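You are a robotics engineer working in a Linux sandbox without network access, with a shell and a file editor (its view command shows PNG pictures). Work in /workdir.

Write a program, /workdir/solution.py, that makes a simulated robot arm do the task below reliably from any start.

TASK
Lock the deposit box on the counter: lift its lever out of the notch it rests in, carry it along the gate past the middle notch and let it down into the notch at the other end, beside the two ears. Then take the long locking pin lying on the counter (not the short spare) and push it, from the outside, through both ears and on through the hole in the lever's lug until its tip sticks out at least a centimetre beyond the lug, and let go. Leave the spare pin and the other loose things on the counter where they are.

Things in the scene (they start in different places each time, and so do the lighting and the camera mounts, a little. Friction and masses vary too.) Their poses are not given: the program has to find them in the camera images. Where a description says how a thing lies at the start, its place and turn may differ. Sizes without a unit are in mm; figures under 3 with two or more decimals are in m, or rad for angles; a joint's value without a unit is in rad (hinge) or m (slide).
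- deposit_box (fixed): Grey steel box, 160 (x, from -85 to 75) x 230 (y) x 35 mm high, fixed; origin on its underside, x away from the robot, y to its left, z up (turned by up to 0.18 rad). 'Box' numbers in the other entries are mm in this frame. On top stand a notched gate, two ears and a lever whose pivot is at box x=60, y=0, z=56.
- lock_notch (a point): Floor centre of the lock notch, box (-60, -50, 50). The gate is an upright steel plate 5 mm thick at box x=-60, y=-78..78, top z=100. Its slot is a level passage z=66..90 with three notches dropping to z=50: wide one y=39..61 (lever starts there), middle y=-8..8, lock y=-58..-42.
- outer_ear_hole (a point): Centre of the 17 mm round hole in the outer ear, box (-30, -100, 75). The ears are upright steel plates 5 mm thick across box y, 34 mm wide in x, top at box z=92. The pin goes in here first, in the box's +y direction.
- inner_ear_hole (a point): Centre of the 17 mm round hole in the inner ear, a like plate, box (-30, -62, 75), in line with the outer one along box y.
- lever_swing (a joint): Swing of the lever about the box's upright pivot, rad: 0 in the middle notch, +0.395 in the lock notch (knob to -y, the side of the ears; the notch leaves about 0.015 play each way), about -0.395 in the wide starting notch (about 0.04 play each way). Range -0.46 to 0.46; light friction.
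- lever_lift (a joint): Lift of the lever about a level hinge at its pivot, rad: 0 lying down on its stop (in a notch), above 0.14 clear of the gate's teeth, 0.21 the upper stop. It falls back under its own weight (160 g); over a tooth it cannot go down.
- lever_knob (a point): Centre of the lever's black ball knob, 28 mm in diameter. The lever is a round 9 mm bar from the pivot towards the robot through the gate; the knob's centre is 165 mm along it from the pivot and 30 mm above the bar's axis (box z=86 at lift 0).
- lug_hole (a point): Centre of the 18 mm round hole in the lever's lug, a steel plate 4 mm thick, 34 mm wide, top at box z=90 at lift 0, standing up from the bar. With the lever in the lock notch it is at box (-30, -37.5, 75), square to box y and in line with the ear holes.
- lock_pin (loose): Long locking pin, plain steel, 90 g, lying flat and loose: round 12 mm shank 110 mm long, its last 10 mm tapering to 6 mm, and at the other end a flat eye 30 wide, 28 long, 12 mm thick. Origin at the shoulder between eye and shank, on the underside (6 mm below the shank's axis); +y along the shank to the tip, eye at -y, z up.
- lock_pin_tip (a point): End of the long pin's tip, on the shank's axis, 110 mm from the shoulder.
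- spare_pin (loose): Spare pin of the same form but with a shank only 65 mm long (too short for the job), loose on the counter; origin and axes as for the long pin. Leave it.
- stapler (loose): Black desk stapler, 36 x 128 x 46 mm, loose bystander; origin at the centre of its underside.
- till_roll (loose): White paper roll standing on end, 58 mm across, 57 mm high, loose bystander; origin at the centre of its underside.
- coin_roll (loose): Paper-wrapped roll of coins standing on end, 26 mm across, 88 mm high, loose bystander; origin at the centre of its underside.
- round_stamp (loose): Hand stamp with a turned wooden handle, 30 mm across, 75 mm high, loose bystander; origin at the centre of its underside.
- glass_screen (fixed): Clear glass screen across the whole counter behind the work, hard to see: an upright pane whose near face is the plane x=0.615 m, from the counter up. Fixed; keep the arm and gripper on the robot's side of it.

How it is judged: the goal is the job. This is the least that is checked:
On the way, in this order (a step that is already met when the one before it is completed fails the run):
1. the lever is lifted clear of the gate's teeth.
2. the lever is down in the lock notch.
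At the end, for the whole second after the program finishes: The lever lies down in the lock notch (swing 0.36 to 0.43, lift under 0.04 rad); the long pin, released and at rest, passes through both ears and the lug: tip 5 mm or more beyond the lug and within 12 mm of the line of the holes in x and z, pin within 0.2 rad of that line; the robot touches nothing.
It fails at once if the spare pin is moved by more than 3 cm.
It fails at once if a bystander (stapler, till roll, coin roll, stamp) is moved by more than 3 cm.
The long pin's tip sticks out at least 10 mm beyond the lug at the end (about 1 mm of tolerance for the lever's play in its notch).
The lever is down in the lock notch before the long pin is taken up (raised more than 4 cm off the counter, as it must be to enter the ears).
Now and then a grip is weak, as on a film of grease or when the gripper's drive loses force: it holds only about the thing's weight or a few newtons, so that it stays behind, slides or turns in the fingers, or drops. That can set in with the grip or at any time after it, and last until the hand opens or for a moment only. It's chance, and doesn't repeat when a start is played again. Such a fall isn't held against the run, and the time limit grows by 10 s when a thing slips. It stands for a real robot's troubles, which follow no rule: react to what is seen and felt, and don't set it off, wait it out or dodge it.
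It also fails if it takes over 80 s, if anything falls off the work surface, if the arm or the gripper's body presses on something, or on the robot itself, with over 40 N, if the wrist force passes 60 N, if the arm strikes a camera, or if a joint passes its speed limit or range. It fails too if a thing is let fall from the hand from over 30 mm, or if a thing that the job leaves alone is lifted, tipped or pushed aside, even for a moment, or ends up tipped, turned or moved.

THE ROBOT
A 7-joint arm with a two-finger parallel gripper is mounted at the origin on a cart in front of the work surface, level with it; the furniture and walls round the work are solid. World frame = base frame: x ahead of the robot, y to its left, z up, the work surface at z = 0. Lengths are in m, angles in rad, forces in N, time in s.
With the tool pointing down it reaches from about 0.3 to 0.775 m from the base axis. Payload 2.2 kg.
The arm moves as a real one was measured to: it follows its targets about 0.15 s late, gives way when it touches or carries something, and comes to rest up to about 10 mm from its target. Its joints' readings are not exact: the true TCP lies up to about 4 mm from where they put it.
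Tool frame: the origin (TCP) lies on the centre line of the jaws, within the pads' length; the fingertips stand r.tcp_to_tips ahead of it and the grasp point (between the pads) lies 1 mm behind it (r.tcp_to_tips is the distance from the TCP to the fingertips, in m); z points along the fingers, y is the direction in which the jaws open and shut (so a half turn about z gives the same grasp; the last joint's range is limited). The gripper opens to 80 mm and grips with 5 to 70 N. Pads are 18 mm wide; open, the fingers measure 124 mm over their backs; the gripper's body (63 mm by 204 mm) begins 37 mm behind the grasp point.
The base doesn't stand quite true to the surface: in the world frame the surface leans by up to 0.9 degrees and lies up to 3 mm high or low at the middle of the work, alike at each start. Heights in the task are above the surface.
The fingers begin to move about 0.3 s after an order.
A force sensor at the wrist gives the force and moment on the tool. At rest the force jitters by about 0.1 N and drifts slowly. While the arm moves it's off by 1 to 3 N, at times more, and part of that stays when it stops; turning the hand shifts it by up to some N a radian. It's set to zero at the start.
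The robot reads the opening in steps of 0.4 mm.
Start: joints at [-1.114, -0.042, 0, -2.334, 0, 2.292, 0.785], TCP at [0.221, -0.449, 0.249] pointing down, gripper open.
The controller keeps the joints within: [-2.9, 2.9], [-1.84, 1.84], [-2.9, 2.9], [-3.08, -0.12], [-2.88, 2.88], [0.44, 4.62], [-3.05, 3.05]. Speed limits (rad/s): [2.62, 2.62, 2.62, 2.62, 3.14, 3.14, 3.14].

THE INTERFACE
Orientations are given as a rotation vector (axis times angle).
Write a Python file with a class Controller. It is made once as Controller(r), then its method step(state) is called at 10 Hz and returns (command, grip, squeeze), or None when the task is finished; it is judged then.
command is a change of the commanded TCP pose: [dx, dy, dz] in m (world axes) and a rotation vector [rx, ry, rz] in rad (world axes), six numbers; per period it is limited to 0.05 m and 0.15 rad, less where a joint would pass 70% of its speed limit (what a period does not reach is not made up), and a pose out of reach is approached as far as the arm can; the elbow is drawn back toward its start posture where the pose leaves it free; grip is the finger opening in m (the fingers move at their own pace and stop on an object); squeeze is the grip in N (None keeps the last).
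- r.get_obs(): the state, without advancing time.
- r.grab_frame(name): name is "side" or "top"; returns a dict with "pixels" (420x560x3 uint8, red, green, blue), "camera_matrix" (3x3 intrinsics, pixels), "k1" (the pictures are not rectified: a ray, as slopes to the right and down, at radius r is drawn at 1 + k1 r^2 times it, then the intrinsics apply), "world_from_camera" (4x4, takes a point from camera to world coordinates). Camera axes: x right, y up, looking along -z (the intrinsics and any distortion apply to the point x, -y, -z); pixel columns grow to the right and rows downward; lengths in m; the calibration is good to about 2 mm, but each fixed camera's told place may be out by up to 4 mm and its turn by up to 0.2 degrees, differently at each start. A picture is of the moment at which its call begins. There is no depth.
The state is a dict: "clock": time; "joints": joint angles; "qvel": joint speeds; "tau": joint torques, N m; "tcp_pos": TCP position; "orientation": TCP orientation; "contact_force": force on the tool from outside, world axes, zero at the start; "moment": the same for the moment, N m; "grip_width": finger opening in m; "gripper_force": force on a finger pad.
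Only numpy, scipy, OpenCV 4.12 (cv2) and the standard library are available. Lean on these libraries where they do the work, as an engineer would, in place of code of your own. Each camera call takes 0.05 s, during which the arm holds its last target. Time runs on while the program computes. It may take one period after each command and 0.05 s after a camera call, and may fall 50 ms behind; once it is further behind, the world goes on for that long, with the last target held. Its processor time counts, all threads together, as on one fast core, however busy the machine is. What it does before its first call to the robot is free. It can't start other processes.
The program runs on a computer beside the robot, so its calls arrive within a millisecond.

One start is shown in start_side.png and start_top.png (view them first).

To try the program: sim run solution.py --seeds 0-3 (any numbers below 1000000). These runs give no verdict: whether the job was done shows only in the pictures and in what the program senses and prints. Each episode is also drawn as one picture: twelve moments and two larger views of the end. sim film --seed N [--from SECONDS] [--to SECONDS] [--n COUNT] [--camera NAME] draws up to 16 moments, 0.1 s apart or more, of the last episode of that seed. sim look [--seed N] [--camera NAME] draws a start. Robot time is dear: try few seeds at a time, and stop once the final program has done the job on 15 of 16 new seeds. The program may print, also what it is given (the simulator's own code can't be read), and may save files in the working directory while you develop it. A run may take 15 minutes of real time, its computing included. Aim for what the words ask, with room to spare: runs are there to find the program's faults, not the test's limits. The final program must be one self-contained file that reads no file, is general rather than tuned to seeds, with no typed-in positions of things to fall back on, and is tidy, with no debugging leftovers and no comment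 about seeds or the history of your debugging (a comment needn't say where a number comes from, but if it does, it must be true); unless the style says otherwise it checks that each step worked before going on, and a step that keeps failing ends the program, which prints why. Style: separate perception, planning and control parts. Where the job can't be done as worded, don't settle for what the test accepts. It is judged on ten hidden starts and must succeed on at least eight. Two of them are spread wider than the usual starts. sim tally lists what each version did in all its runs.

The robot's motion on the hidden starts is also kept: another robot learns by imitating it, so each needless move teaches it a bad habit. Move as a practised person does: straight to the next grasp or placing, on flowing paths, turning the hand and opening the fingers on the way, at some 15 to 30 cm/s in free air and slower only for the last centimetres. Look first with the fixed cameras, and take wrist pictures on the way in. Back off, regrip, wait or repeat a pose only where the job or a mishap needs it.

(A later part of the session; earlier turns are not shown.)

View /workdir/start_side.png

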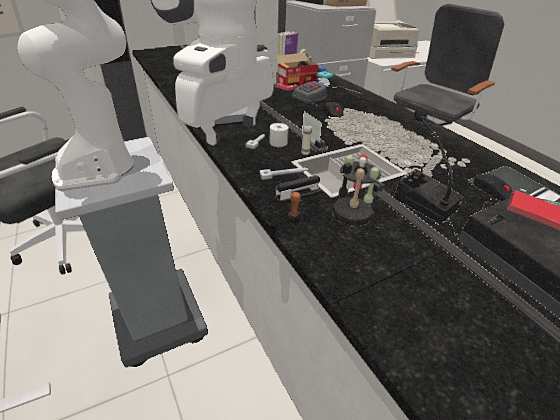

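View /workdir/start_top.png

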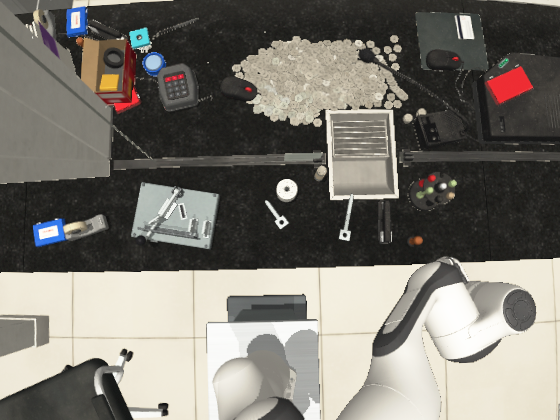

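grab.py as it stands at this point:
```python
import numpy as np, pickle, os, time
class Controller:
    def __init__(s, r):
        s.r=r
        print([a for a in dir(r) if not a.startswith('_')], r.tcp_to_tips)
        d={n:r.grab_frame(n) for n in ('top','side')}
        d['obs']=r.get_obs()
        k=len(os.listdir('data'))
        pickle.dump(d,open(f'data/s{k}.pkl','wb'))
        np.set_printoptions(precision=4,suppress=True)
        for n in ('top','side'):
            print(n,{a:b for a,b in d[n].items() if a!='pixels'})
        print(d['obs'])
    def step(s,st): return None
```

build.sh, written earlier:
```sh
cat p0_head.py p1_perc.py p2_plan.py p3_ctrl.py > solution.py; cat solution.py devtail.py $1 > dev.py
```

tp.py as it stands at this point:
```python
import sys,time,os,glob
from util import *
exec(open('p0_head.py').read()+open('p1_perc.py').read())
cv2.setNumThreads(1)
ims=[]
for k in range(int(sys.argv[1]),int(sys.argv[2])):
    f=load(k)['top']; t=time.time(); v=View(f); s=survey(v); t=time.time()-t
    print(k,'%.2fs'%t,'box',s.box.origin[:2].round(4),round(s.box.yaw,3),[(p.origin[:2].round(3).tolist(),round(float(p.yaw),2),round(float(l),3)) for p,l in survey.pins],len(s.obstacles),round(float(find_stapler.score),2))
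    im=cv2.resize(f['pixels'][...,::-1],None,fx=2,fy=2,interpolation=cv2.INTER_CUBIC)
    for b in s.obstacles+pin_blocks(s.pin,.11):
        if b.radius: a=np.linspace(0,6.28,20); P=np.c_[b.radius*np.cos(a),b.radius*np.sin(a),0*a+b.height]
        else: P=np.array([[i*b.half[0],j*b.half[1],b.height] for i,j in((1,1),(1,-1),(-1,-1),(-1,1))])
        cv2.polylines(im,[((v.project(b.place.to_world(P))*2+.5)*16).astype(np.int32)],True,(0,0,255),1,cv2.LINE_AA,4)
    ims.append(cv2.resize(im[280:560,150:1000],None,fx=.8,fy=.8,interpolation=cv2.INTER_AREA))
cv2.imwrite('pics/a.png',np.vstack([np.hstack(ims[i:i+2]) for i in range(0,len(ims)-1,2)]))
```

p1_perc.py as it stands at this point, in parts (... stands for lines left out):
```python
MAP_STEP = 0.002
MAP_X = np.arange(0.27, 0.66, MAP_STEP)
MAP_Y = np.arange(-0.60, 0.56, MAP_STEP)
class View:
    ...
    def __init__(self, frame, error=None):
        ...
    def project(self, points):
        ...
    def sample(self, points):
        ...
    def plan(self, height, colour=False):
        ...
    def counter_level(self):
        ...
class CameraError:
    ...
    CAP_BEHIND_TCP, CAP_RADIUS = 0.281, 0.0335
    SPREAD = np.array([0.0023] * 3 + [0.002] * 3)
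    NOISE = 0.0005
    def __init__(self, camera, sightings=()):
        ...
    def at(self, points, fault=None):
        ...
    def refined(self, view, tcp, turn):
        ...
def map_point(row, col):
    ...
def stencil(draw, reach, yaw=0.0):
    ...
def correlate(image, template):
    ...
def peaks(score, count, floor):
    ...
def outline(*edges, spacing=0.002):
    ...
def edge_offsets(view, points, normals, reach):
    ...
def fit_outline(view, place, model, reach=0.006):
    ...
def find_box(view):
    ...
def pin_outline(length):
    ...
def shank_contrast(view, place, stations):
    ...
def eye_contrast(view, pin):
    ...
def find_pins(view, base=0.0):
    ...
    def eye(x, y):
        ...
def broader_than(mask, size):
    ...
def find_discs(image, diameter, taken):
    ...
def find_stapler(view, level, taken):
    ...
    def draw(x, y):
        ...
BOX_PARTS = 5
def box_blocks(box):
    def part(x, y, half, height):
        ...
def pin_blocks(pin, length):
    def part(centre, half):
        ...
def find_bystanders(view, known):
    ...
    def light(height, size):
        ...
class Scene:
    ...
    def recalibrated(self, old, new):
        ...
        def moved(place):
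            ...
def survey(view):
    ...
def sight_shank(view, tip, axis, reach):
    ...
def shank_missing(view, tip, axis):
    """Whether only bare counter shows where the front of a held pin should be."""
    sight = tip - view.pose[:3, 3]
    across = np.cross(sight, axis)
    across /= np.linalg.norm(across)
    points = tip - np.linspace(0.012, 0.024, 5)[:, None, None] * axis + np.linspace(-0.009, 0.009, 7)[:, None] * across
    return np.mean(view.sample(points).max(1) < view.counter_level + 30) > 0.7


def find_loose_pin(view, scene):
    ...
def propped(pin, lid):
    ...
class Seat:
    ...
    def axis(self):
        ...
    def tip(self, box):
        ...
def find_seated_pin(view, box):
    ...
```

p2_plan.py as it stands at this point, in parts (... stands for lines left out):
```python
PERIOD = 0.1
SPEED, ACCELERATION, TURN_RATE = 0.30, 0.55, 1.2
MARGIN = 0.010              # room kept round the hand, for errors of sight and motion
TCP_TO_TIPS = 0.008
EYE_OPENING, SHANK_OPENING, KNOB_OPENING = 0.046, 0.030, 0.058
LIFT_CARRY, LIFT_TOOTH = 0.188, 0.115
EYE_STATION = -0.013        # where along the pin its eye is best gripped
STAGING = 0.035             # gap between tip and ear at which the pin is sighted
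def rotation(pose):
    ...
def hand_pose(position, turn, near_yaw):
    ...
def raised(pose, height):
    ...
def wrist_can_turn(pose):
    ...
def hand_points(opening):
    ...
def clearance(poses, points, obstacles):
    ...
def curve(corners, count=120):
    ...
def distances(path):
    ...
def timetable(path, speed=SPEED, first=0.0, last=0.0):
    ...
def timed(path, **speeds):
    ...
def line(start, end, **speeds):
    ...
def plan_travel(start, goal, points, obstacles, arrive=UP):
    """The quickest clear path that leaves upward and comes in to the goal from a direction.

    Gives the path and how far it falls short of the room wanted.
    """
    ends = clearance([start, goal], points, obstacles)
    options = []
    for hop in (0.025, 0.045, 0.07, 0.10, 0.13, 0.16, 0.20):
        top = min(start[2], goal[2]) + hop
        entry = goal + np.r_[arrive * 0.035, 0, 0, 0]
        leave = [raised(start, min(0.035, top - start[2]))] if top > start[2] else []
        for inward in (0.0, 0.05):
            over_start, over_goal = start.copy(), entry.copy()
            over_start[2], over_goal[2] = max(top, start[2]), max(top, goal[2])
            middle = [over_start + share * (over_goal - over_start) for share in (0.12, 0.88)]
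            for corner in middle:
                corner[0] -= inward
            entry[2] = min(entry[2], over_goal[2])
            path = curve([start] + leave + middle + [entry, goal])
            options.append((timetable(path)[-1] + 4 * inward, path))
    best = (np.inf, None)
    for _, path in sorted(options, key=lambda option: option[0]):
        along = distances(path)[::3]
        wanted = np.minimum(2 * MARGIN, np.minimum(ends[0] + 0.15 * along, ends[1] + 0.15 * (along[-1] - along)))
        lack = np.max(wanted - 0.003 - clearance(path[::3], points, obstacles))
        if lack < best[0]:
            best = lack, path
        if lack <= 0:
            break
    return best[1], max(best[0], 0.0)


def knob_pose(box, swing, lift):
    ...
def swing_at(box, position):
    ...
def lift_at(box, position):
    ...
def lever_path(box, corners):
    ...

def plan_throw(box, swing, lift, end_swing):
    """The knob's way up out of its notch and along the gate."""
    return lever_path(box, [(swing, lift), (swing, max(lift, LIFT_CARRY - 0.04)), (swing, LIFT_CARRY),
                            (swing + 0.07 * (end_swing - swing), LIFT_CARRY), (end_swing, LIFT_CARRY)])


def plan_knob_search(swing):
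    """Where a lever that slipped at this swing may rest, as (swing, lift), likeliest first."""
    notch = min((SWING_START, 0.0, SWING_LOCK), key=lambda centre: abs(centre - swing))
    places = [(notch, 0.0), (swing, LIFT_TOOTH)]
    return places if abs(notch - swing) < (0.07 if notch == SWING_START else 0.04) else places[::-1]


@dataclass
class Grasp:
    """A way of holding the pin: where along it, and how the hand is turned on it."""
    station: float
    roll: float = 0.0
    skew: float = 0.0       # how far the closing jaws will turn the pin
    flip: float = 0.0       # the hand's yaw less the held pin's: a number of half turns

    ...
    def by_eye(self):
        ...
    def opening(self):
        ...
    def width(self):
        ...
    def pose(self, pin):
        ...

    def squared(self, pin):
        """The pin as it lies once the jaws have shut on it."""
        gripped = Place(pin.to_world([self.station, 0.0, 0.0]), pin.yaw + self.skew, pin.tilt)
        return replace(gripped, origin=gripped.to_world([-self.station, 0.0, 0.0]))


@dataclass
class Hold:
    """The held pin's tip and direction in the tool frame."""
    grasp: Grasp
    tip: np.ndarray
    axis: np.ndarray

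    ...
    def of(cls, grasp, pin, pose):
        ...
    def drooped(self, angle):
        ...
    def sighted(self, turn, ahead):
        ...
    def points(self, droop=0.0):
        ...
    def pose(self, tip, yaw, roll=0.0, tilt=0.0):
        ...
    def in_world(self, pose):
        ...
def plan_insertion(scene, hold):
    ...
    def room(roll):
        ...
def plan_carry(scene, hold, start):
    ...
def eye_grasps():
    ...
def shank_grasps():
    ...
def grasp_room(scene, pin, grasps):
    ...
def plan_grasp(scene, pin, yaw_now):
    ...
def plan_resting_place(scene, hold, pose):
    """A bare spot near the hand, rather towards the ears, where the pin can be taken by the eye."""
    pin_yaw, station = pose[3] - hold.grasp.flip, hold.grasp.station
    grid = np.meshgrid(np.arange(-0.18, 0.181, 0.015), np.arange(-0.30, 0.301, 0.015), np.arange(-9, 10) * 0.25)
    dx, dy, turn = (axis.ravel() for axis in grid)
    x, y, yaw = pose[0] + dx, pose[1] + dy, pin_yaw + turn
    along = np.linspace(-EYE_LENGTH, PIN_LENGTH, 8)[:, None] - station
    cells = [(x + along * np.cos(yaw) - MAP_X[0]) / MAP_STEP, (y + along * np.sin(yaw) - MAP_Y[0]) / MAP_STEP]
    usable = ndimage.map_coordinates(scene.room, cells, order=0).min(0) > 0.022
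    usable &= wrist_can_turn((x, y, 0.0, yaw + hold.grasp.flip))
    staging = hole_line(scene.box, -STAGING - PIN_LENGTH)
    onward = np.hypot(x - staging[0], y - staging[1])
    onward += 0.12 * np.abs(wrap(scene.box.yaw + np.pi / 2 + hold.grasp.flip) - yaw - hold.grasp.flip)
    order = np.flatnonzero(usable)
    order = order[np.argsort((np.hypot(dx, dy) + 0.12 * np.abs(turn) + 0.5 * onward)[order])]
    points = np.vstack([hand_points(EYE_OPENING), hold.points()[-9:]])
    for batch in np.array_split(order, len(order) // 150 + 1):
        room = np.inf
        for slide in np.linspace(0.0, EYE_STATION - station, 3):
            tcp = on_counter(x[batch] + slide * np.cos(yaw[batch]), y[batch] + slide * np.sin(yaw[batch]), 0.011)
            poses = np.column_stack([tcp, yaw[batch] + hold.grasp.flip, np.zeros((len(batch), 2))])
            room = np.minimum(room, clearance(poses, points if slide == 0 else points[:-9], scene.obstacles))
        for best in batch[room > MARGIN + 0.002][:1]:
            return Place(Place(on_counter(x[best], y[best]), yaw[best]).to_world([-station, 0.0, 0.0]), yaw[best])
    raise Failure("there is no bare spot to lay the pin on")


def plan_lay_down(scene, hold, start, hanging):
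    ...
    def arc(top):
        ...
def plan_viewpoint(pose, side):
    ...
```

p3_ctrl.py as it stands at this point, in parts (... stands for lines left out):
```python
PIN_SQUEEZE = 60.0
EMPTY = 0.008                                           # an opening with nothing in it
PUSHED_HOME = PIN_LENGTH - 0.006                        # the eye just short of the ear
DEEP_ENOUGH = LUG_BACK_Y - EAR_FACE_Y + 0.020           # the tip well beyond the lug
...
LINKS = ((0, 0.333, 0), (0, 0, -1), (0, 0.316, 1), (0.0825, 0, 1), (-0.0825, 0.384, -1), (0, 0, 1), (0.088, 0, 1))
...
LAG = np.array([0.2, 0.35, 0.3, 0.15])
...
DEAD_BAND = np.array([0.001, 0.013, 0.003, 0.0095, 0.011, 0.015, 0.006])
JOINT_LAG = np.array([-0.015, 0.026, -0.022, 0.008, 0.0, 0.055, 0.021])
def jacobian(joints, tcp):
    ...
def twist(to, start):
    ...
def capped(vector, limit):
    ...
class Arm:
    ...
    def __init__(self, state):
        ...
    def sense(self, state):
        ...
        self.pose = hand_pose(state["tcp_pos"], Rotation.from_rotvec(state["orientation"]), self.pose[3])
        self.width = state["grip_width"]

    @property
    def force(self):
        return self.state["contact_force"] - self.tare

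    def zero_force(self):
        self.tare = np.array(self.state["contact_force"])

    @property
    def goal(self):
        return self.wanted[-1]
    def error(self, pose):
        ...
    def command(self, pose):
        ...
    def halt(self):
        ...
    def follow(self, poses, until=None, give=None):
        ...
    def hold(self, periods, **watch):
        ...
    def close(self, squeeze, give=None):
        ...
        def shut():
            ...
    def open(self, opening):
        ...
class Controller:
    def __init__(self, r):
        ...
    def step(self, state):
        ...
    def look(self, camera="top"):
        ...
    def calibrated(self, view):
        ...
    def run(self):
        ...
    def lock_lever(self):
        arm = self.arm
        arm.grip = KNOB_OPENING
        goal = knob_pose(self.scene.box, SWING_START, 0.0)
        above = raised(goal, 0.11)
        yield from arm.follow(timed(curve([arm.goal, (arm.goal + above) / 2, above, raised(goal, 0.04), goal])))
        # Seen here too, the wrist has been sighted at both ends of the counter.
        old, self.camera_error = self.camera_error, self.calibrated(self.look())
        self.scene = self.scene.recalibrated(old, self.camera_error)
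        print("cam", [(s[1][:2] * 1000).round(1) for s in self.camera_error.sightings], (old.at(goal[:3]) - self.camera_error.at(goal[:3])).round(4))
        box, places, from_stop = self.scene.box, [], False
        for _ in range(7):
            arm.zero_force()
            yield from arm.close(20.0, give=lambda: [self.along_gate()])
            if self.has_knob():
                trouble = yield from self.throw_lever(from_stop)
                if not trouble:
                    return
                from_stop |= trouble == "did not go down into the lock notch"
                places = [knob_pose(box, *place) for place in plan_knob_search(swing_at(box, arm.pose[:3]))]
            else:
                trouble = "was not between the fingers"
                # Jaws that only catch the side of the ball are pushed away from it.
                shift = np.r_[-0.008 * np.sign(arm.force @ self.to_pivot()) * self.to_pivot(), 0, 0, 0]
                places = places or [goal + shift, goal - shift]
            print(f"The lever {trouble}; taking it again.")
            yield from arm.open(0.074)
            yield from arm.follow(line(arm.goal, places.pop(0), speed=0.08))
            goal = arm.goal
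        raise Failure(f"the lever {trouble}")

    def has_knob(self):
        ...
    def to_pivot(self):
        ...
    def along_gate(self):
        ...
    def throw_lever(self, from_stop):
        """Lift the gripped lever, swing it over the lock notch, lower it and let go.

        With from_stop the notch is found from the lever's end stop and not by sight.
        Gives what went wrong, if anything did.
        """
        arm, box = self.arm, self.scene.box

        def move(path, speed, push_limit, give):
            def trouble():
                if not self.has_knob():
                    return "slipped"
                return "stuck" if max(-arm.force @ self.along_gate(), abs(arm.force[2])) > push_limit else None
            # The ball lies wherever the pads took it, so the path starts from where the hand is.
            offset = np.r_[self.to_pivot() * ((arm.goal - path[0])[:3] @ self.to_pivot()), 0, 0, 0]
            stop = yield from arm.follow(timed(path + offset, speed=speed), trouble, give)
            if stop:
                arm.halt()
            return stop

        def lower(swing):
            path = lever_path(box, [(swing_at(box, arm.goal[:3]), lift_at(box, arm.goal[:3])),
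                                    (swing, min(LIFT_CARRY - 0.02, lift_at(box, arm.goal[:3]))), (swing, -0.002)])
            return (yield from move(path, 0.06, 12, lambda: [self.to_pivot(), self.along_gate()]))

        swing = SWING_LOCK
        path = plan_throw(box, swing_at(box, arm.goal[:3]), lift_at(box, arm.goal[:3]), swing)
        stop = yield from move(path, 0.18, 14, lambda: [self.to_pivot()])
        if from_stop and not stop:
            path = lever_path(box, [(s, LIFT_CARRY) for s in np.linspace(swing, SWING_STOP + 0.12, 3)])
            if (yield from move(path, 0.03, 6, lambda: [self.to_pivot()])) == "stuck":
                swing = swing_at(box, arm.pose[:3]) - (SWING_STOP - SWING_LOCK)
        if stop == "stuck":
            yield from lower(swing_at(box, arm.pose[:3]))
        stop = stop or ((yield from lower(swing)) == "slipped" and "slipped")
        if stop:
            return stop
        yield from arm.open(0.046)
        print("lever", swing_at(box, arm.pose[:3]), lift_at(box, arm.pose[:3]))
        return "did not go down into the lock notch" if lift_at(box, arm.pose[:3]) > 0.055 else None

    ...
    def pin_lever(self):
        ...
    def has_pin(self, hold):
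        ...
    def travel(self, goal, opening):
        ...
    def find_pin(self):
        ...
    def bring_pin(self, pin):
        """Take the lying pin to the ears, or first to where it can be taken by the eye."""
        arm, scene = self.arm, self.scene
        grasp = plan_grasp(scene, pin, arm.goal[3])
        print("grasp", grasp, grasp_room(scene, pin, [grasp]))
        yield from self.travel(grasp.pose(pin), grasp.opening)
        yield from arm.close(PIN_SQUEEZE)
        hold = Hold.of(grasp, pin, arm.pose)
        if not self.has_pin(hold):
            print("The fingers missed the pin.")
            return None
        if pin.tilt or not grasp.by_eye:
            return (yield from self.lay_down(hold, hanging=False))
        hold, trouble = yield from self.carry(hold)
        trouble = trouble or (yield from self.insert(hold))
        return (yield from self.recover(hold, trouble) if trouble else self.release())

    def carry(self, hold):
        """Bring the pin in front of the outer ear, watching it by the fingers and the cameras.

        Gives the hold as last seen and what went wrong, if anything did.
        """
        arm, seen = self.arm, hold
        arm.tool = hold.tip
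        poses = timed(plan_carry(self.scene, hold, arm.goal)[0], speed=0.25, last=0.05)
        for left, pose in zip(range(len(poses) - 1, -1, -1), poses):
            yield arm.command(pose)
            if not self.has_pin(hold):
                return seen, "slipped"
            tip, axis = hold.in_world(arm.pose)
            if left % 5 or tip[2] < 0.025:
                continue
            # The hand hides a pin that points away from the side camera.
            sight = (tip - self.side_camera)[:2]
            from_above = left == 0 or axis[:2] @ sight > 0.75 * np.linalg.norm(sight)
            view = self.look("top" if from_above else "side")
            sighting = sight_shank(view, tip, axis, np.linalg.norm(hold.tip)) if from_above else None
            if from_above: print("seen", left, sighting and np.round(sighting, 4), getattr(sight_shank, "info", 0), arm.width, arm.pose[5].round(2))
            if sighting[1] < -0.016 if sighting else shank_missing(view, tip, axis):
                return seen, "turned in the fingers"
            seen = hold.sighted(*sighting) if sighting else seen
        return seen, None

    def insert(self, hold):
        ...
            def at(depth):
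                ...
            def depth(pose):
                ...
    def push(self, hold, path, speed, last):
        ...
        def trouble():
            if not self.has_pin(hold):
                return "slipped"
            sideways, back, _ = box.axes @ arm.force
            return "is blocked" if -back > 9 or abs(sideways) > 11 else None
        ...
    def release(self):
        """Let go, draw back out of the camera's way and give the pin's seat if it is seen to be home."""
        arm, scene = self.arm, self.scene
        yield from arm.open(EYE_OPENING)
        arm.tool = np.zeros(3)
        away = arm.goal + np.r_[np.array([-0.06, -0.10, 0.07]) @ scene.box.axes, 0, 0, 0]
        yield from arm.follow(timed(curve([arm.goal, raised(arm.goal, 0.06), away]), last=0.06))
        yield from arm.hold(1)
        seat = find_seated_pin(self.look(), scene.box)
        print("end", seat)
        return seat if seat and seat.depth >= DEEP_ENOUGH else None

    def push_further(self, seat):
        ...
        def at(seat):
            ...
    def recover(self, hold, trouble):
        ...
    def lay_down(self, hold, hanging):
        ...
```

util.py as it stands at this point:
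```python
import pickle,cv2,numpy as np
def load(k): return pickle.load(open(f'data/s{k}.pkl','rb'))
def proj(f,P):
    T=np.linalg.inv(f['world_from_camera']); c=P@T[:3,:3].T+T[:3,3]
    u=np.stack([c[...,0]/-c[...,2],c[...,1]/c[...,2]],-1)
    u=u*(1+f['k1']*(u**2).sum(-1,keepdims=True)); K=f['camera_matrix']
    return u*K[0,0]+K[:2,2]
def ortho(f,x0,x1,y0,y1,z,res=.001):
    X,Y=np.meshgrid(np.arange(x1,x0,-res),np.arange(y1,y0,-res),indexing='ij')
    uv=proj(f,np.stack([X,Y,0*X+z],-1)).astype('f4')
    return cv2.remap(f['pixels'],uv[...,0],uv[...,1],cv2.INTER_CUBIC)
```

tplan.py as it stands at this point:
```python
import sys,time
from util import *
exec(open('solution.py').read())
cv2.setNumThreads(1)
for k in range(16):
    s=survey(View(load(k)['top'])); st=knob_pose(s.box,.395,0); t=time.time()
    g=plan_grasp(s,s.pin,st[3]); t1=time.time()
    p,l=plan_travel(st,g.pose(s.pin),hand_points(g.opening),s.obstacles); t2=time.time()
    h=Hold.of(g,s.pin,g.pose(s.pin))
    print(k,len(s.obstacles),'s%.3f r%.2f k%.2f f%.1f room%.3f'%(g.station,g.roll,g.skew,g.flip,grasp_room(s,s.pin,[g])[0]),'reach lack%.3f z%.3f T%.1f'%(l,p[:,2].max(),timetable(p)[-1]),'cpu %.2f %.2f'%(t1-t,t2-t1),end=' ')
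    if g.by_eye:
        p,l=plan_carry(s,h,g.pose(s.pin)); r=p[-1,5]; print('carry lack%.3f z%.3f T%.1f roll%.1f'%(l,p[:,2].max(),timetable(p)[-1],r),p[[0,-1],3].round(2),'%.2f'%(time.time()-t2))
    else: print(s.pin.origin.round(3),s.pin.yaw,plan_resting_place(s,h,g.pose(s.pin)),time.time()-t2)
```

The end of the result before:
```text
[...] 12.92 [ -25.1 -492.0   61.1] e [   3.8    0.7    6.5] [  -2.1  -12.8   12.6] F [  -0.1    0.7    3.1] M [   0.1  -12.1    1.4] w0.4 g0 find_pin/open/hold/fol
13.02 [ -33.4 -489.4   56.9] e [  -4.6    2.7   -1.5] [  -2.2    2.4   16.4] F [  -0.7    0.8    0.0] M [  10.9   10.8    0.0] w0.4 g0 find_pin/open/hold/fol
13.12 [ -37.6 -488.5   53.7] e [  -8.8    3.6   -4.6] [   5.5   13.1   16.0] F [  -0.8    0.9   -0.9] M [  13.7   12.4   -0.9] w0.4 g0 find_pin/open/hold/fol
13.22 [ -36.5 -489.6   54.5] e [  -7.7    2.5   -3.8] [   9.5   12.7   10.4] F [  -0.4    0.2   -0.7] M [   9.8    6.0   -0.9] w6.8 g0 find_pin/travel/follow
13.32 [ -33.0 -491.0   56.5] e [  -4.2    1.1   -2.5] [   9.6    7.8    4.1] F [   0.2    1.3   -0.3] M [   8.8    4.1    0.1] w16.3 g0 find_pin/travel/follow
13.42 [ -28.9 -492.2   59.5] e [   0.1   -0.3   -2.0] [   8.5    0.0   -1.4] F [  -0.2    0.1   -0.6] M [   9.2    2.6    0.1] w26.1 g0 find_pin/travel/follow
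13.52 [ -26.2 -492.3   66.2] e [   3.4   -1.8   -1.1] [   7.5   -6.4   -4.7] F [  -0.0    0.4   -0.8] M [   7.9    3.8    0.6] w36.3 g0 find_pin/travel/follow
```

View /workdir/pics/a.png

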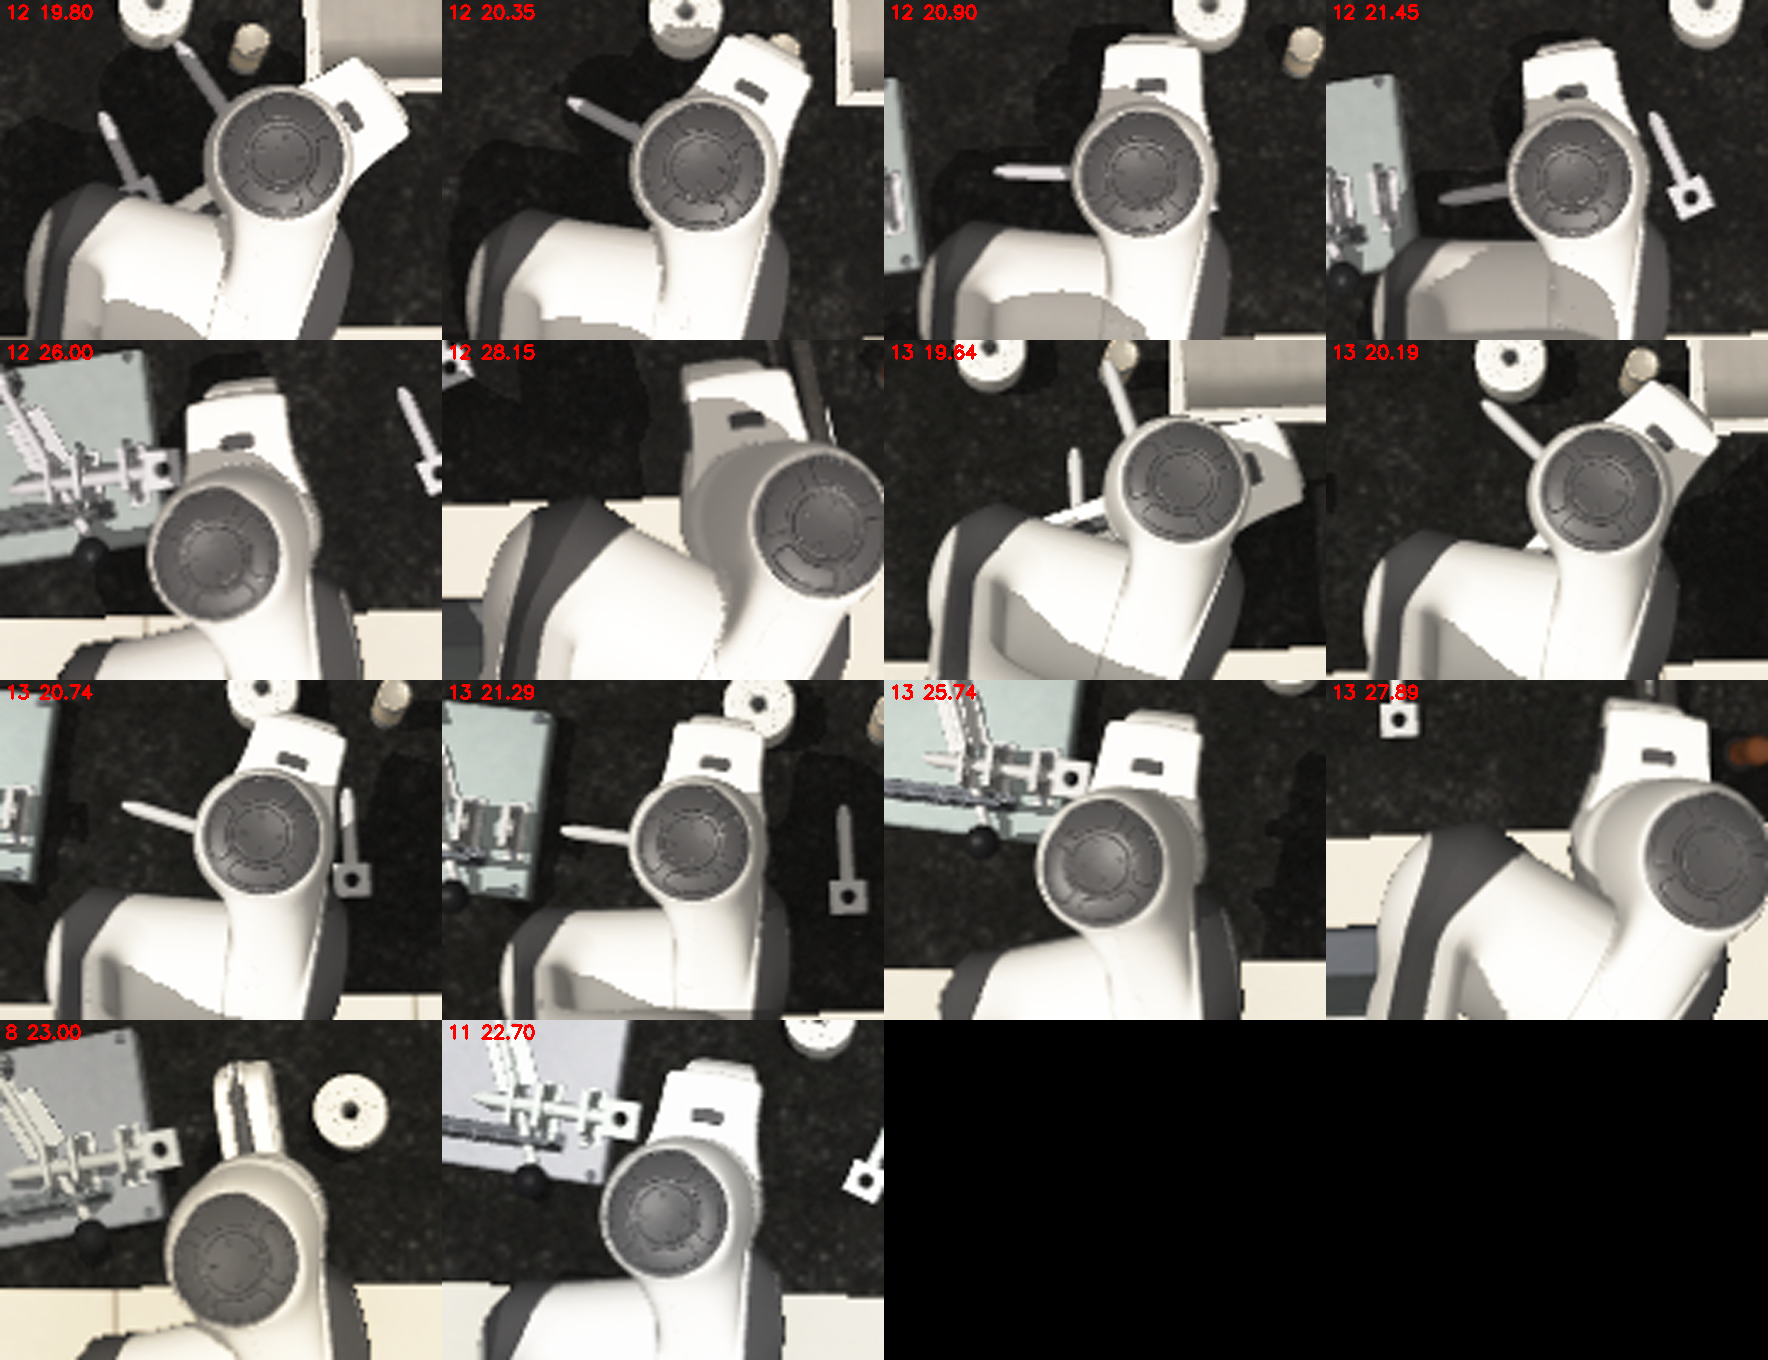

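```bash
cd /workdir; python3 - <<'E'
def sub(s,a,b):
    assert a in s,a
    return s.replace(a,b)
s=open('p1_perc.py').read()
s=sub(s,"    return np.mean(view.sample(points).max(1) < view.counter_level + 30) > 0.7","    level = view.sample(points)\n    return np.mean((level.max(1) < view.counter_level + 30) & (np.ptp(level, axis=1) < 25)) > 0.7")
open('p1_perc.py','w').write(s)
s=open('p2_plan.py').read()
s=sub(s,"if lack < best[0]:","if lack < best[0] - 0.001:")
s=sub(s,"    usable = ndimage.map_coordinates(scene.room, cells, order=0).min(0) > 0.022\n    usable &= wrist","    bare = ndimage.map_coordinates(scene.room, cells, order=0).min(0)\n    usable = (bare > 0.022) & wrist")
s=sub(s,"    order = order[np.argsort((np.hypot(dx, dy) + 0.12 * np.abs(turn) + 0.5 * onward)[order])]","    cost = np.hypot(dx, dy) + 0.12 * np.abs(turn) + 0.5 * onward + 3 * np.maximum(0.04 - bare, 0)\n    order = order[np.argsort(cost[order])]")
a=s.index("def plan_knob_search"); b=s.index("@dataclass\nclass Grasp")
s=s[:a]+'''def plan_knob_search(box, position, resting):
    """Hand poses for a lever let go with its knob at a position, the likelier first.

    It lies in the nearest notch or on a tooth; if it was resting already, its height tells which.
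    """
    swing = swing_at(box, position)
    notch = min((SWING_START, 0.0, SWING_LOCK), key=lambda centre: abs(centre - swing))
    poses = [knob_pose(box, notch, 0.0), knob_pose(box, swing, LIFT_TOOTH)]
    in_notch = lift_at(box, position) < 0.07 if resting else abs(notch - swing) < (0.07 if notch == SWING_START else 0.04)
    return poses if in_notch else poses[::-1]


'''+s[b:]
open('p2_plan.py','w').write(s)
s=open('p3_ctrl.py').read()
s=sub(s,'''    def zero_force''','''    @property
    def grip_is_weak(self):
        return self.state["gripper_force"] < 0.35 * self.squeeze

    def zero_force''')
s=sub(s,"places = [knob_pose(box, *place) for place in plan_knob_search(swing_at(box, arm.pose[:3]))]",'places = plan_knob_search(box, arm.pose[:3], resting=trouble != "slipped")')
s=sub(s,'''                    return "slipped"
                return "stuck" if''','''                    return "slipped"
                if arm.grip_is_weak and swing_at(box, arm.pose[:3]) < SWING_START + 0.06 and push_limit > 12:
                    return "stuck"
                return "stuck" if''')
s=sub(s,"lift_at(box, arm.pose[:3]) > 0.055","lift_at(box, arm.pose[:3]) > 0.04")
s=sub(s,'''        hold, trouble = yield from self.carry(hold)
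''','''        hold, trouble = yield from self.carry(hold)
        if trouble and self.has_pin(hold) and np.linalg.norm((arm.goal - grasp.pose(pin))[:3]) < 0.025:
            print(f"The pin {trouble}; taking it again.")
            yield from arm.follow(line(arm.goal, grasp.pose(pin), speed=0.08))
            still_there = self.has_pin(hold)
            yield from arm.open(grasp.opening)
            return pin if still_there else None
''')
s=sub(s,'''            tip, axis = hold.in_world(arm.pose)
            if left % 5''','''            if arm.grip_is_weak:
                return seen, "is held too weakly"
            tip, axis = hold.in_world(arm.pose)
            if left % 5''')
s=sub(s,"[-0.06, -0.10, 0.07]","[-0.05, -0.14, 0.07]")
open('p3_ctrl.py','w').write(s)
s=open('grab.py').read()
s='''import pickle
class Controller:
    def __init__(s, r):
        d={'obs':r.get_obs(),'top':r.grab_frame('top')}
        k=16
        while True:
            try: f=open(f'data/s{k}.pkl','xb'); break
            except FileExistsError: k+=1
        pickle.dump(d,f); f.close(); print('k',k)
    def step(s,st): return None
'''
open('grab.py','w').write(s)
E
sh build.sh; sim run grab.py --seeds 100-147 | grep -E "^seed|  k " | paste - - | awk '{print $2,$NF}' | tr '\n' ' '
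sed -i 's/for k in range(16):/for k in range(int(sys.argv[1]),int(sys.argv[2])):/' tplan.py
python3 - <<'E'
s=open('/workdir/tplan.py').read()
s=s.replace("    g=plan_grasp(s,s.pin,st[3]); t1=time.time()","    try: g=plan_grasp(s,s.pin,st[3]); t1=time.time()\n    except Failure as e: print(k,e); continue")
s=s.replace("print(k,len(s.obstacles),","print(k,s.box.origin[:2].round(2),round(s.box.yaw,2),[round(float(l),3) for _,l in survey.pins],round(float(find_stapler.score),2),").replace(",'cpu %.2f %.2f'%(t1-t,t2-t1)","")
s=s[:s.index("    else: print")]+"""    else:
        r,p=plan_lay_down(s,h,g.pose(s.pin),False); g2=plan_grasp(s,r,p[-1,3]); print('RELOC d%.3f turn%.2f z%.3f'%(np.linalg.norm((p[-1]-p[0])[:2]),p[-1,3]-p[0,3],p[:,2].max()),g2.by_eye,round(g2.flip-g.flip,1))
"""
open('/workdir/tplan.py','w').write(s)
E
OMP_NUM_THREADS=1 python3 tplan.py 0 64
```

```text
100: 19 101: 18 102: 16 103: 17 104: 20 105: 21 106: 22 107: 23 108: 24 109: 26 110: 25 111: 27 112: 28 113: 29 114: 30 115: 31 116: 32 117: 33 118: 35 119: 34 120: 36 121: 37 122: 38 123: 39 124: 40 125: 41 126: 42 127: 43 128: 44 129: 45 130: 46 131: 47 132: 48 133: 49 134: 50 135: 51 136: 53 137: 52 138: 54 139: 55 140: 56 141: 57 142: 58 143: 59 144: 60 145: 61 146: 62 147: 63 0 [0.46 0.24] -0.18 [0.108, 0.065] 0.77 s0.071 r0.12 k0.00 f-3.1 room0.004 reach lack0.000 z0.145 T2.6 RELOC d0.142 turn-1.00 z0.175 True 0.0
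1 [0.42 0.27] 0.16 [0.11, 0.065] 0.78 s0.057 r0.12 k0.00 f3.1 room0.011 reach lack0.000 z0.145 T2.5 RELOC d0.042 turn-0.25 z0.040 True 0.0
2 [0.51 0.25] -0.15 [0.097, 0.065] 0.79 s-0.013 r-0.07 k0.00 f0.0 room0.019 reach lack0.000 z0.144 T2.9 carry lack0.000 z0.144 T2.7 roll-0.1 [-0.16  1.42] 0.02
3 [0.48 0.22] 0.03 [0.11, 0.065] 0.81 s-0.013 r0.00 k0.00 f0.0 room0.028 reach lack0.000 z0.145 T2.2 carry lack0.000 z0.084 T2.4 roll-0.1 [-0.11  1.6 ] 0.02
4 [0.51 0.19] -0.08 [0.11, 0.065] 0.77 s-0.013 r-0.07 k0.00 f0.0 room0.017 reach lack0.000 z0.144 T2.6 carry lack0.000 z0.085 T2.0 roll-0.1 [0.72 1.49] 0.02
5 [0.47 0.26] -0.16 [0.11, 0.065] 0.76 s0.036 r-0.12 k0.00 f3.1 room0.012 reach lack0.000 z0.147 T2.3 RELOC d0.034 turn-0.50 z0.042 True 0.0
6 [0.46 0.19] -0.04 [0.108, 0.065] 0.75 s-0.013 r-0.07 k0.00 f0.0 room0.018 reach lack0.000 z0.144 T2.7 carry lack0.000 z0.084 T2.3 roll-0.1 [0.13 1.53] 0.01
7 [0.51 0.21] -0.1 [0.097, 0.065] 0.74 s-0.013 r0.00 k0.00 f0.0 room0.022 reach lack0.000 z0.143 T2.8 carry lack0.000 z0.143 T2.5 roll-0.1 [0.21 1.47] 0.02
8 [0.47 0.24] 0.1 [0.11, 0.065] 0.77 s0.078 r-0.12 k-0.15 f3.1 room0.011 reach lack0.000 z0.145 T2.7 RELOC d0.081 turn-0.00 z0.040 True 0.0
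9 [0.49 0.23] 0.1 [0.103, 0.065] 0.76 s-0.013 r-0.07 k0.00 f0.0 room0.018 reach lack0.000 z0.144 T2.8 carry lack0.000 z0.114 T2.9 roll-0.2 [-0.34  1.67] 0.02
10 [0.48 0.2 ] -0.13 [0.11, 0.065] 0.75 s-0.013 r0.00 k0.00 f0.0 room0.027 reach lack0.001 z0.146 T2.4 carry lack0.000 z0.084 T3.0 roll-0.1 [-0.91  1.44] 0.02
11 [0.49 0.13] -0.17 [0.11, 0.065] 0.76 s-0.009 r-0.00 k0.00 f3.1 room0.012 reach lack0.000 z0.145 T2.4 carry lack0.000 z0.083 T3.0 roll0.1 [ 0.75 -1.74] 0.02
12 [0.48 0.23] -0.12 [0.094, 0.065] 0.79 s0.057 r-0.12 k0.00 f0.0 room0.013 reach lack0.000 z0.144 T2.8 RELOC d0.081 turn0.00 z0.039 True 0.0
13 [0.48 0.21] -0.09 [0.11, 0.065] 0.75 s-0.013 r0.00 k0.00 f0.0 room0.064 reach lack0.000 z0.143 T2.7 carry lack0.000 z0.084 T2.0 roll-0.1 [0.77 1.48] 0.02
14 [0.43 0.29] 0.13 [0.099, 0.065] 0.65 s-0.013 r-0.07 k0.00 f0.0 room0.021 reach lack0.000 z0.144 T2.9 carry lack0.000 z0.144 T2.9 roll-0.1 [-0.03  1.7 ] 0.03
15 [0.44 0.24] -0.16 [0.11, 0.065] 0.71 s-0.013 r0.00 k0.00 f0.0 room0.058 reach lack0.000 z0.143 T3.1 carry lack0.000 z0.084 T1.8 roll-0.1 [1.42 1.41] 0.02
16 [0.47 0.25] -0.07 [0.099, 0.065] 0.77 s-0.013 r-0.07 k0.00 f0.0 room0.016 reach lack0.000 z0.144 T2.9 carry lack0.000 z0.085 T2.2 roll-0.1 [0.35 1.5 ] 0.02
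17 [0.5  0.23] 0.13 [0.097, 0.065] 0.81 s-0.013 r-0.07 k0.00 f0.0 room0.019 reach lack0.000 z0.144 T2.7 carry lack0.000 z0.085 T2.5 roll-0.2 [0.14 1.7 ] 0.02
18 [0.51 0.11] 0.03 [0.11, 0.065] 0.76 s-0.013 r-0.07 k0.00 f0.0 room0.017 reach lack0.000 z0.144 T2.4 carry lack0.000 z0.084 T2.2 roll-0.4 [0.4 1.6] 0.02
19 [0.44 0.28] -0.17 [0.11, 0.067] 0.73 s0.050 r0.00 k0.00 f0.0 room0.012 reach lack0.007 z0.213 T3.6 RELOC d0.030 turn0.00 z0.038 True 0.0
20 there is no room for the hand at the long pin
21 [0.46 0.23] -0.0 [0.11, 0.065] 0.77 s-0.013 r0.00 k0.00 f0.0 room0.033 reach lack0.001 z0.145 T2.2 carry lack0.000 z0.084 T2.2 roll-0.1 [0.19 1.57] 0.01
22 [0.5  0.21] -0.01 [0.099, 0.065] 0.8 s-0.013 r0.00 k0.00 f0.0 room0.014 reach lack0.000 z0.143 T2.7 carry lack0.000 z0.113 T2.7 roll-0.1 [-0.13  1.56] 0.02
23 [0.5 0.2] 0.08 [0.11, 0.065] 0.81 s0.050 r-0.00 k0.00 f3.1 room0.016 reach lack0.003 z0.213 T2.9 RELOC d0.064 turn-0.25 z0.038 True 0.0
24 [0.42 0.28] -0.06 [0.11, 0.065] 0.78 s-0.013 r0.00 k0.00 f0.0 room0.053 reach lack0.000 z0.144 T2.7 carry lack0.000 z0.084 T2.0 roll-0.1 [0.51 1.51] 0.01
25 [0.47 0.2 ] -0.0 [0.11, 0.065] 0.78 s-0.013 r0.00 k0.00 f0.0 room0.036 reach lack0.000 z0.143 T3.0 carry lack0.000 z0.084 T1.8 roll-0.1 [1.52 1.57] 0.01
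26 [0.45 0.27] -0.12 [0.11, 0.065] 0.76 s0.071 r-0.00 k0.30 f3.1 room0.010 reach lack0.000 z0.144 T2.3 RELOC d0.087 turn0.00 z0.039 True 0.0
27 [0.47 0.26] 0.05 [0.097, 0.065] 0.79 s-0.013 r-0.07 k0.00 f0.0 room0.016 reach lack0.000 z0.144 T2.9 carry lack0.000 z0.085 T2.7 roll-0.1 [-0.18  1.62] 0.02
28 [0.47 0.28] -0.17 [0.11, 0.065] 0.79 s0.022 r-0.00 k0.00 f3.1 room0.019 reach lack0.001 z0.144 T2.7 RELOC d0.047 turn0.00 z0.039 True 0.0
29 [0.48 0.26] 0.03 [0.094, 0.065] 0.77 s-0.013 r-0.07 k0.00 f0.0 room0.022 reach lack0.000 z0.144 T2.9 carry lack0.000 z0.144 T3.0 roll-0.1 [-0.33  1.6 ] 0.02
30 [0.49 0.16] 0.07 [0.11, 0.065] 0.78 s0.029 r0.12 k0.00 f0.0 room0.010 reach lack0.000 z0.143 T2.8 RELOC d0.000 turn0.75 z0.038 True 0.0
31 [0.44 0.28] 0.11 [0.11, 0.065] 0.77 s0.050 r0.00 k0.00 f0.0 room0.015 reach lack0.000 z0.144 T2.4 RELOC d0.062 turn0.00 z0.039 True 0.0
32 [0.49 0.21] 0.16 [0.11, 0.065] 0.73 s-0.009 r0.00 k0.00 f0.0 room0.010 reach lack0.002 z0.145 T2.2 carry lack0.001 z0.115 T2.6 roll-0.2 [0.07 1.73] 0.04
33 [0.41 0.3 ] -0.05 [0.094, 0.065] 0.78 s-0.013 r0.00 k0.00 f0.0 room0.026 reach lack0.000 z0.143 T3.0 carry lack0.000 z0.143 T2.9 roll-0.1 [-0.24  1.52] 0.02
34 [0.45 0.28] -0.13 [0.097, 0.065] 0.8 s-0.013 r-0.07 k0.00 f0.0 room0.018 reach lack0.000 z0.144 T3.0 carry lack0.000 z0.144 T2.7 roll-0.1 [0.04 1.44] 0.02
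35 [0.44 0.25] -0.1 [0.11, 0.065] 0.79 s-0.013 r0.00 k0.00 f0.0 room0.072 reach lack0.000 z0.144 T2.5 carry lack0.000 z0.084 T2.3 roll-0.1 [0.03 1.47] 0.02
36 [0.42 0.27] 0.05 [0.11, 0.065] 0.77 s-0.013 r-0.07 k0.00 f0.0 room0.019 reach lack0.000 z0.144 T3.0 carry lack0.000 z0.085 T2.3 roll-0.1 [0.33 1.63] 0.02
37 [0.46 0.26] 0.03 [0.11, 0.065] 0.77 s0.057 r-0.00 k0.00 f3.1 room0.016 reach lack0.002 z0.143 T2.8 RELOC d0.045 turn0.00 z0.038 True 0.0
38 [0.48 0.15] -0.11 [0.092, 0.065] 0.74 s-0.013 r-0.07 k0.00 f0.0 room0.017 reach lack0.000 z0.144 T2.7 carry lack0.000 z0.144 T2.4 roll-0.2 [0.29 1.46] 0.02
39 [0.46 0.26] -0.11 [0.11, 0.065] 0.8 s-0.013 r0.00 k0.00 f0.0 room0.031 reach lack0.000 z0.146 T2.9 carry lack0.000 z0.084 T3.6 roll-0.1 [-1.7   1.46] 0.04
40 [0.52 0.23] 0.09 [0.099, 0.065] 0.77 s-0.013 r-0.07 k0.00 f0.0 room0.022 reach lack0.000 z0.144 T2.7 carry lack0.000 z0.085 T2.8 roll-0.2 [-0.05  1.66] 0.03
41 [0.49 0.18] -0.11 [0.101, 0.065] 0.74 s-0.013 r0.00 k0.00 f0.0 room0.012 reach lack0.000 z0.143 T2.7 carry lack0.000 z0.084 T2.5 roll-0.1 [-0.12  1.46] 0.02
42 [0.47 0.16] 0.17 [0.101, 0.065] 0.78 s-0.013 r-0.07 k0.00 f0.0 room0.023 reach lack0.000 z0.144 T2.5 carry lack0.000 z0.084 T2.6 roll-0.3 [0.02 1.74] 0.02
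43 [0.49 0.28] 0.15 [0.11, 0.065] 0.75 s0.078 r-0.12 k0.15 f3.1 room0.008 reach lack0.002 z0.146 T2.6 RELOC d0.021 turn0.00 z0.041 True 0.0
44 [0.44 0.24] -0.03 [0.11, 0.065] 0.6 s0.036 r0.00 k0.00 f0.0 room0.011 reach lack0.000 z0.144 T2.7 RELOC d0.045 turn0.00 z0.114 True 0.0
45 [0.45 0.21] 0.14 [0.11, 0.065] 0.75 s-0.013 r-0.00 k0.00 f3.1 room0.066 reach lack0.000 z0.090 T2.1 carry lack0.001 z0.084 T3.6 roll0.2 [ 1.78 -1.43] 0.04
46 [0.46 0.26] -0.03 [0.11, 0.065] 0.77 s-0.013 r-0.00 k0.00 f3.1 room0.032 reach lack0.000 z0.144 T2.9 carry lack0.000 z0.084 T3.1 roll0.1 [ 0.95 -1.61] 0.02
47 [0.43 0.27] 0.04 [0.092, 0.065] 0.79 s-0.013 r-0.07 k0.00 f0.0 room0.018 reach lack0.000 z0.144 T3.0 carry lack0.000 z0.085 T2.8 roll-0.1 [-0.26  1.61] 0.02
48 [0.5  0.19] 0.14 [0.11, 0.065] 0.73 s0.022 r-0.00 k0.00 f3.1 room0.036 reach lack0.000 z0.143 T2.7 RELOC d0.021 turn0.00 z0.038 True 0.0
49 [0.49 0.17] 0.02 [0.097, 0.065] 0.79 s-0.013 r-0.07 k0.00 f0.0 room0.017 reach lack0.001 z0.144 T2.5 carry lack0.000 z0.144 T2.6 roll-0.2 [0.04 1.6 ] 0.02
50 [0.51 0.21] 0.1 [0.11, 0.072] 0.72 s-0.013 r0.00 k0.00 f0.0 room0.015 reach lack0.000 z0.090 T2.3 carry lack0.000 z0.084 T2.1 roll-0.2 [0.8  1.67] 0.01
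51 [0.5  0.21] 0.04 [0.11, 0.065] 0.79 s0.071 r0.00 k0.15 f0.0 room0.011 reach lack0.002 z0.090 T1.9 RELOC d0.077 turn0.00 z0.040 True 0.0
52 [0.48 0.22] 0.04 [0.101, 0.065] 0.79 s-0.013 r0.00 k0.00 f0.0 room0.052 reach lack0.000 z0.143 T2.8 carry lack0.000 z0.113 T2.8 roll-0.2 [-0.31  1.61] 0.02
53 [0.47 0.2 ] -0.05 [0.101, 0.065] 0.73 s-0.013 r-0.07 k0.00 f0.0 room0.017 reach lack0.000 z0.144 T2.8 carry lack0.000 z0.114 T2.7 roll-0.1 [-0.23  1.52] 0.02
54 [0.46 0.18] 0.16 [0.09, 0.065] 0.7 s-0.013 r-0.07 k0.00 f0.0 room0.012 reach lack0.000 z0.144 T2.7 carry lack0.000 z0.144 T3.0 roll-0.3 [-0.3   1.73] 0.02
55 [0.5  0.14] -0.15 [0.11, 0.065] 0.68 s0.022 r0.00 k0.00 f0.0 room0.026 reach lack0.000 z0.144 T2.3 RELOC d0.034 turn0.00 z0.039 True 0.0
56 [0.48 0.17] -0.1 [0.09, 0.065] 0.83 s-0.013 r-0.07 k0.00 f0.0 room0.012 reach lack0.000 z0.144 T2.7 carry lack0.000 z0.084 T2.6 roll-0.1 [-0.23  1.47] 0.02
57 [0.45 0.2 ] -0.12 [0.097, 0.065] 0.77 s-0.013 r-0.07 k0.00 f0.0 room0.018 reach lack0.000 z0.144 T2.7 carry lack0.000 z0.084 T2.3 roll-0.1 [0.03 1.45] 0.02
58 [0.44 0.27] 0.16 [0.11, 0.065] 0.76 s-0.013 r0.00 k0.00 f0.0 room0.022 reach lack0.000 z0.143 T2.9 carry lack0.000 z0.084 T2.0 roll-0.2 [1.27 1.73] 0.01
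59 [0.46 0.25] 0.05 [0.11, 0.065] 0.78 s-0.013 r-0.00 k0.00 f3.1 room0.034 reach lack0.000 z0.090 T2.1 carry lack0.000 z0.084 T3.6 roll0.1 [ 1.8  -1.52] 0.01
60 [0.46 0.25] -0.15 [0.099, 0.065] 0.73 s-0.013 r-0.07 k0.00 f0.0 room0.021 reach lack0.000 z0.144 T2.9 carry lack0.000 z0.085 T2.4 roll-0.1 [0.   1.42] 0.02
61 [0.49 0.11] -0.11 [0.108, 0.065] 0.78 s-0.013 r-0.07 k0.00 f0.0 room0.016 reach lack0.000 z0.144 T2.5 carry lack0.000 z0.114 T2.6 roll-0.2 [-0.17  1.46] 0.02
62 [0.48 0.27] -0.06 [0.11, 0.065] 0.68 s-0.017 r-0.12 k0.00 f3.1 room0.010 reach lack0.000 z0.147 T2.8 carry lack0.001 z0.117 T3.6 roll0.1 [ 1.46 -1.63] 0.04
63 [0.43 0.27] 0.02 [0.11, 0.065] 0.78 s0.078 r-0.00 k-0.15 f3.1 room0.013 reach lack0.000 z0.144 T2.8 RELOC d0.081 turn0.00 z0.039 True 0.0
```

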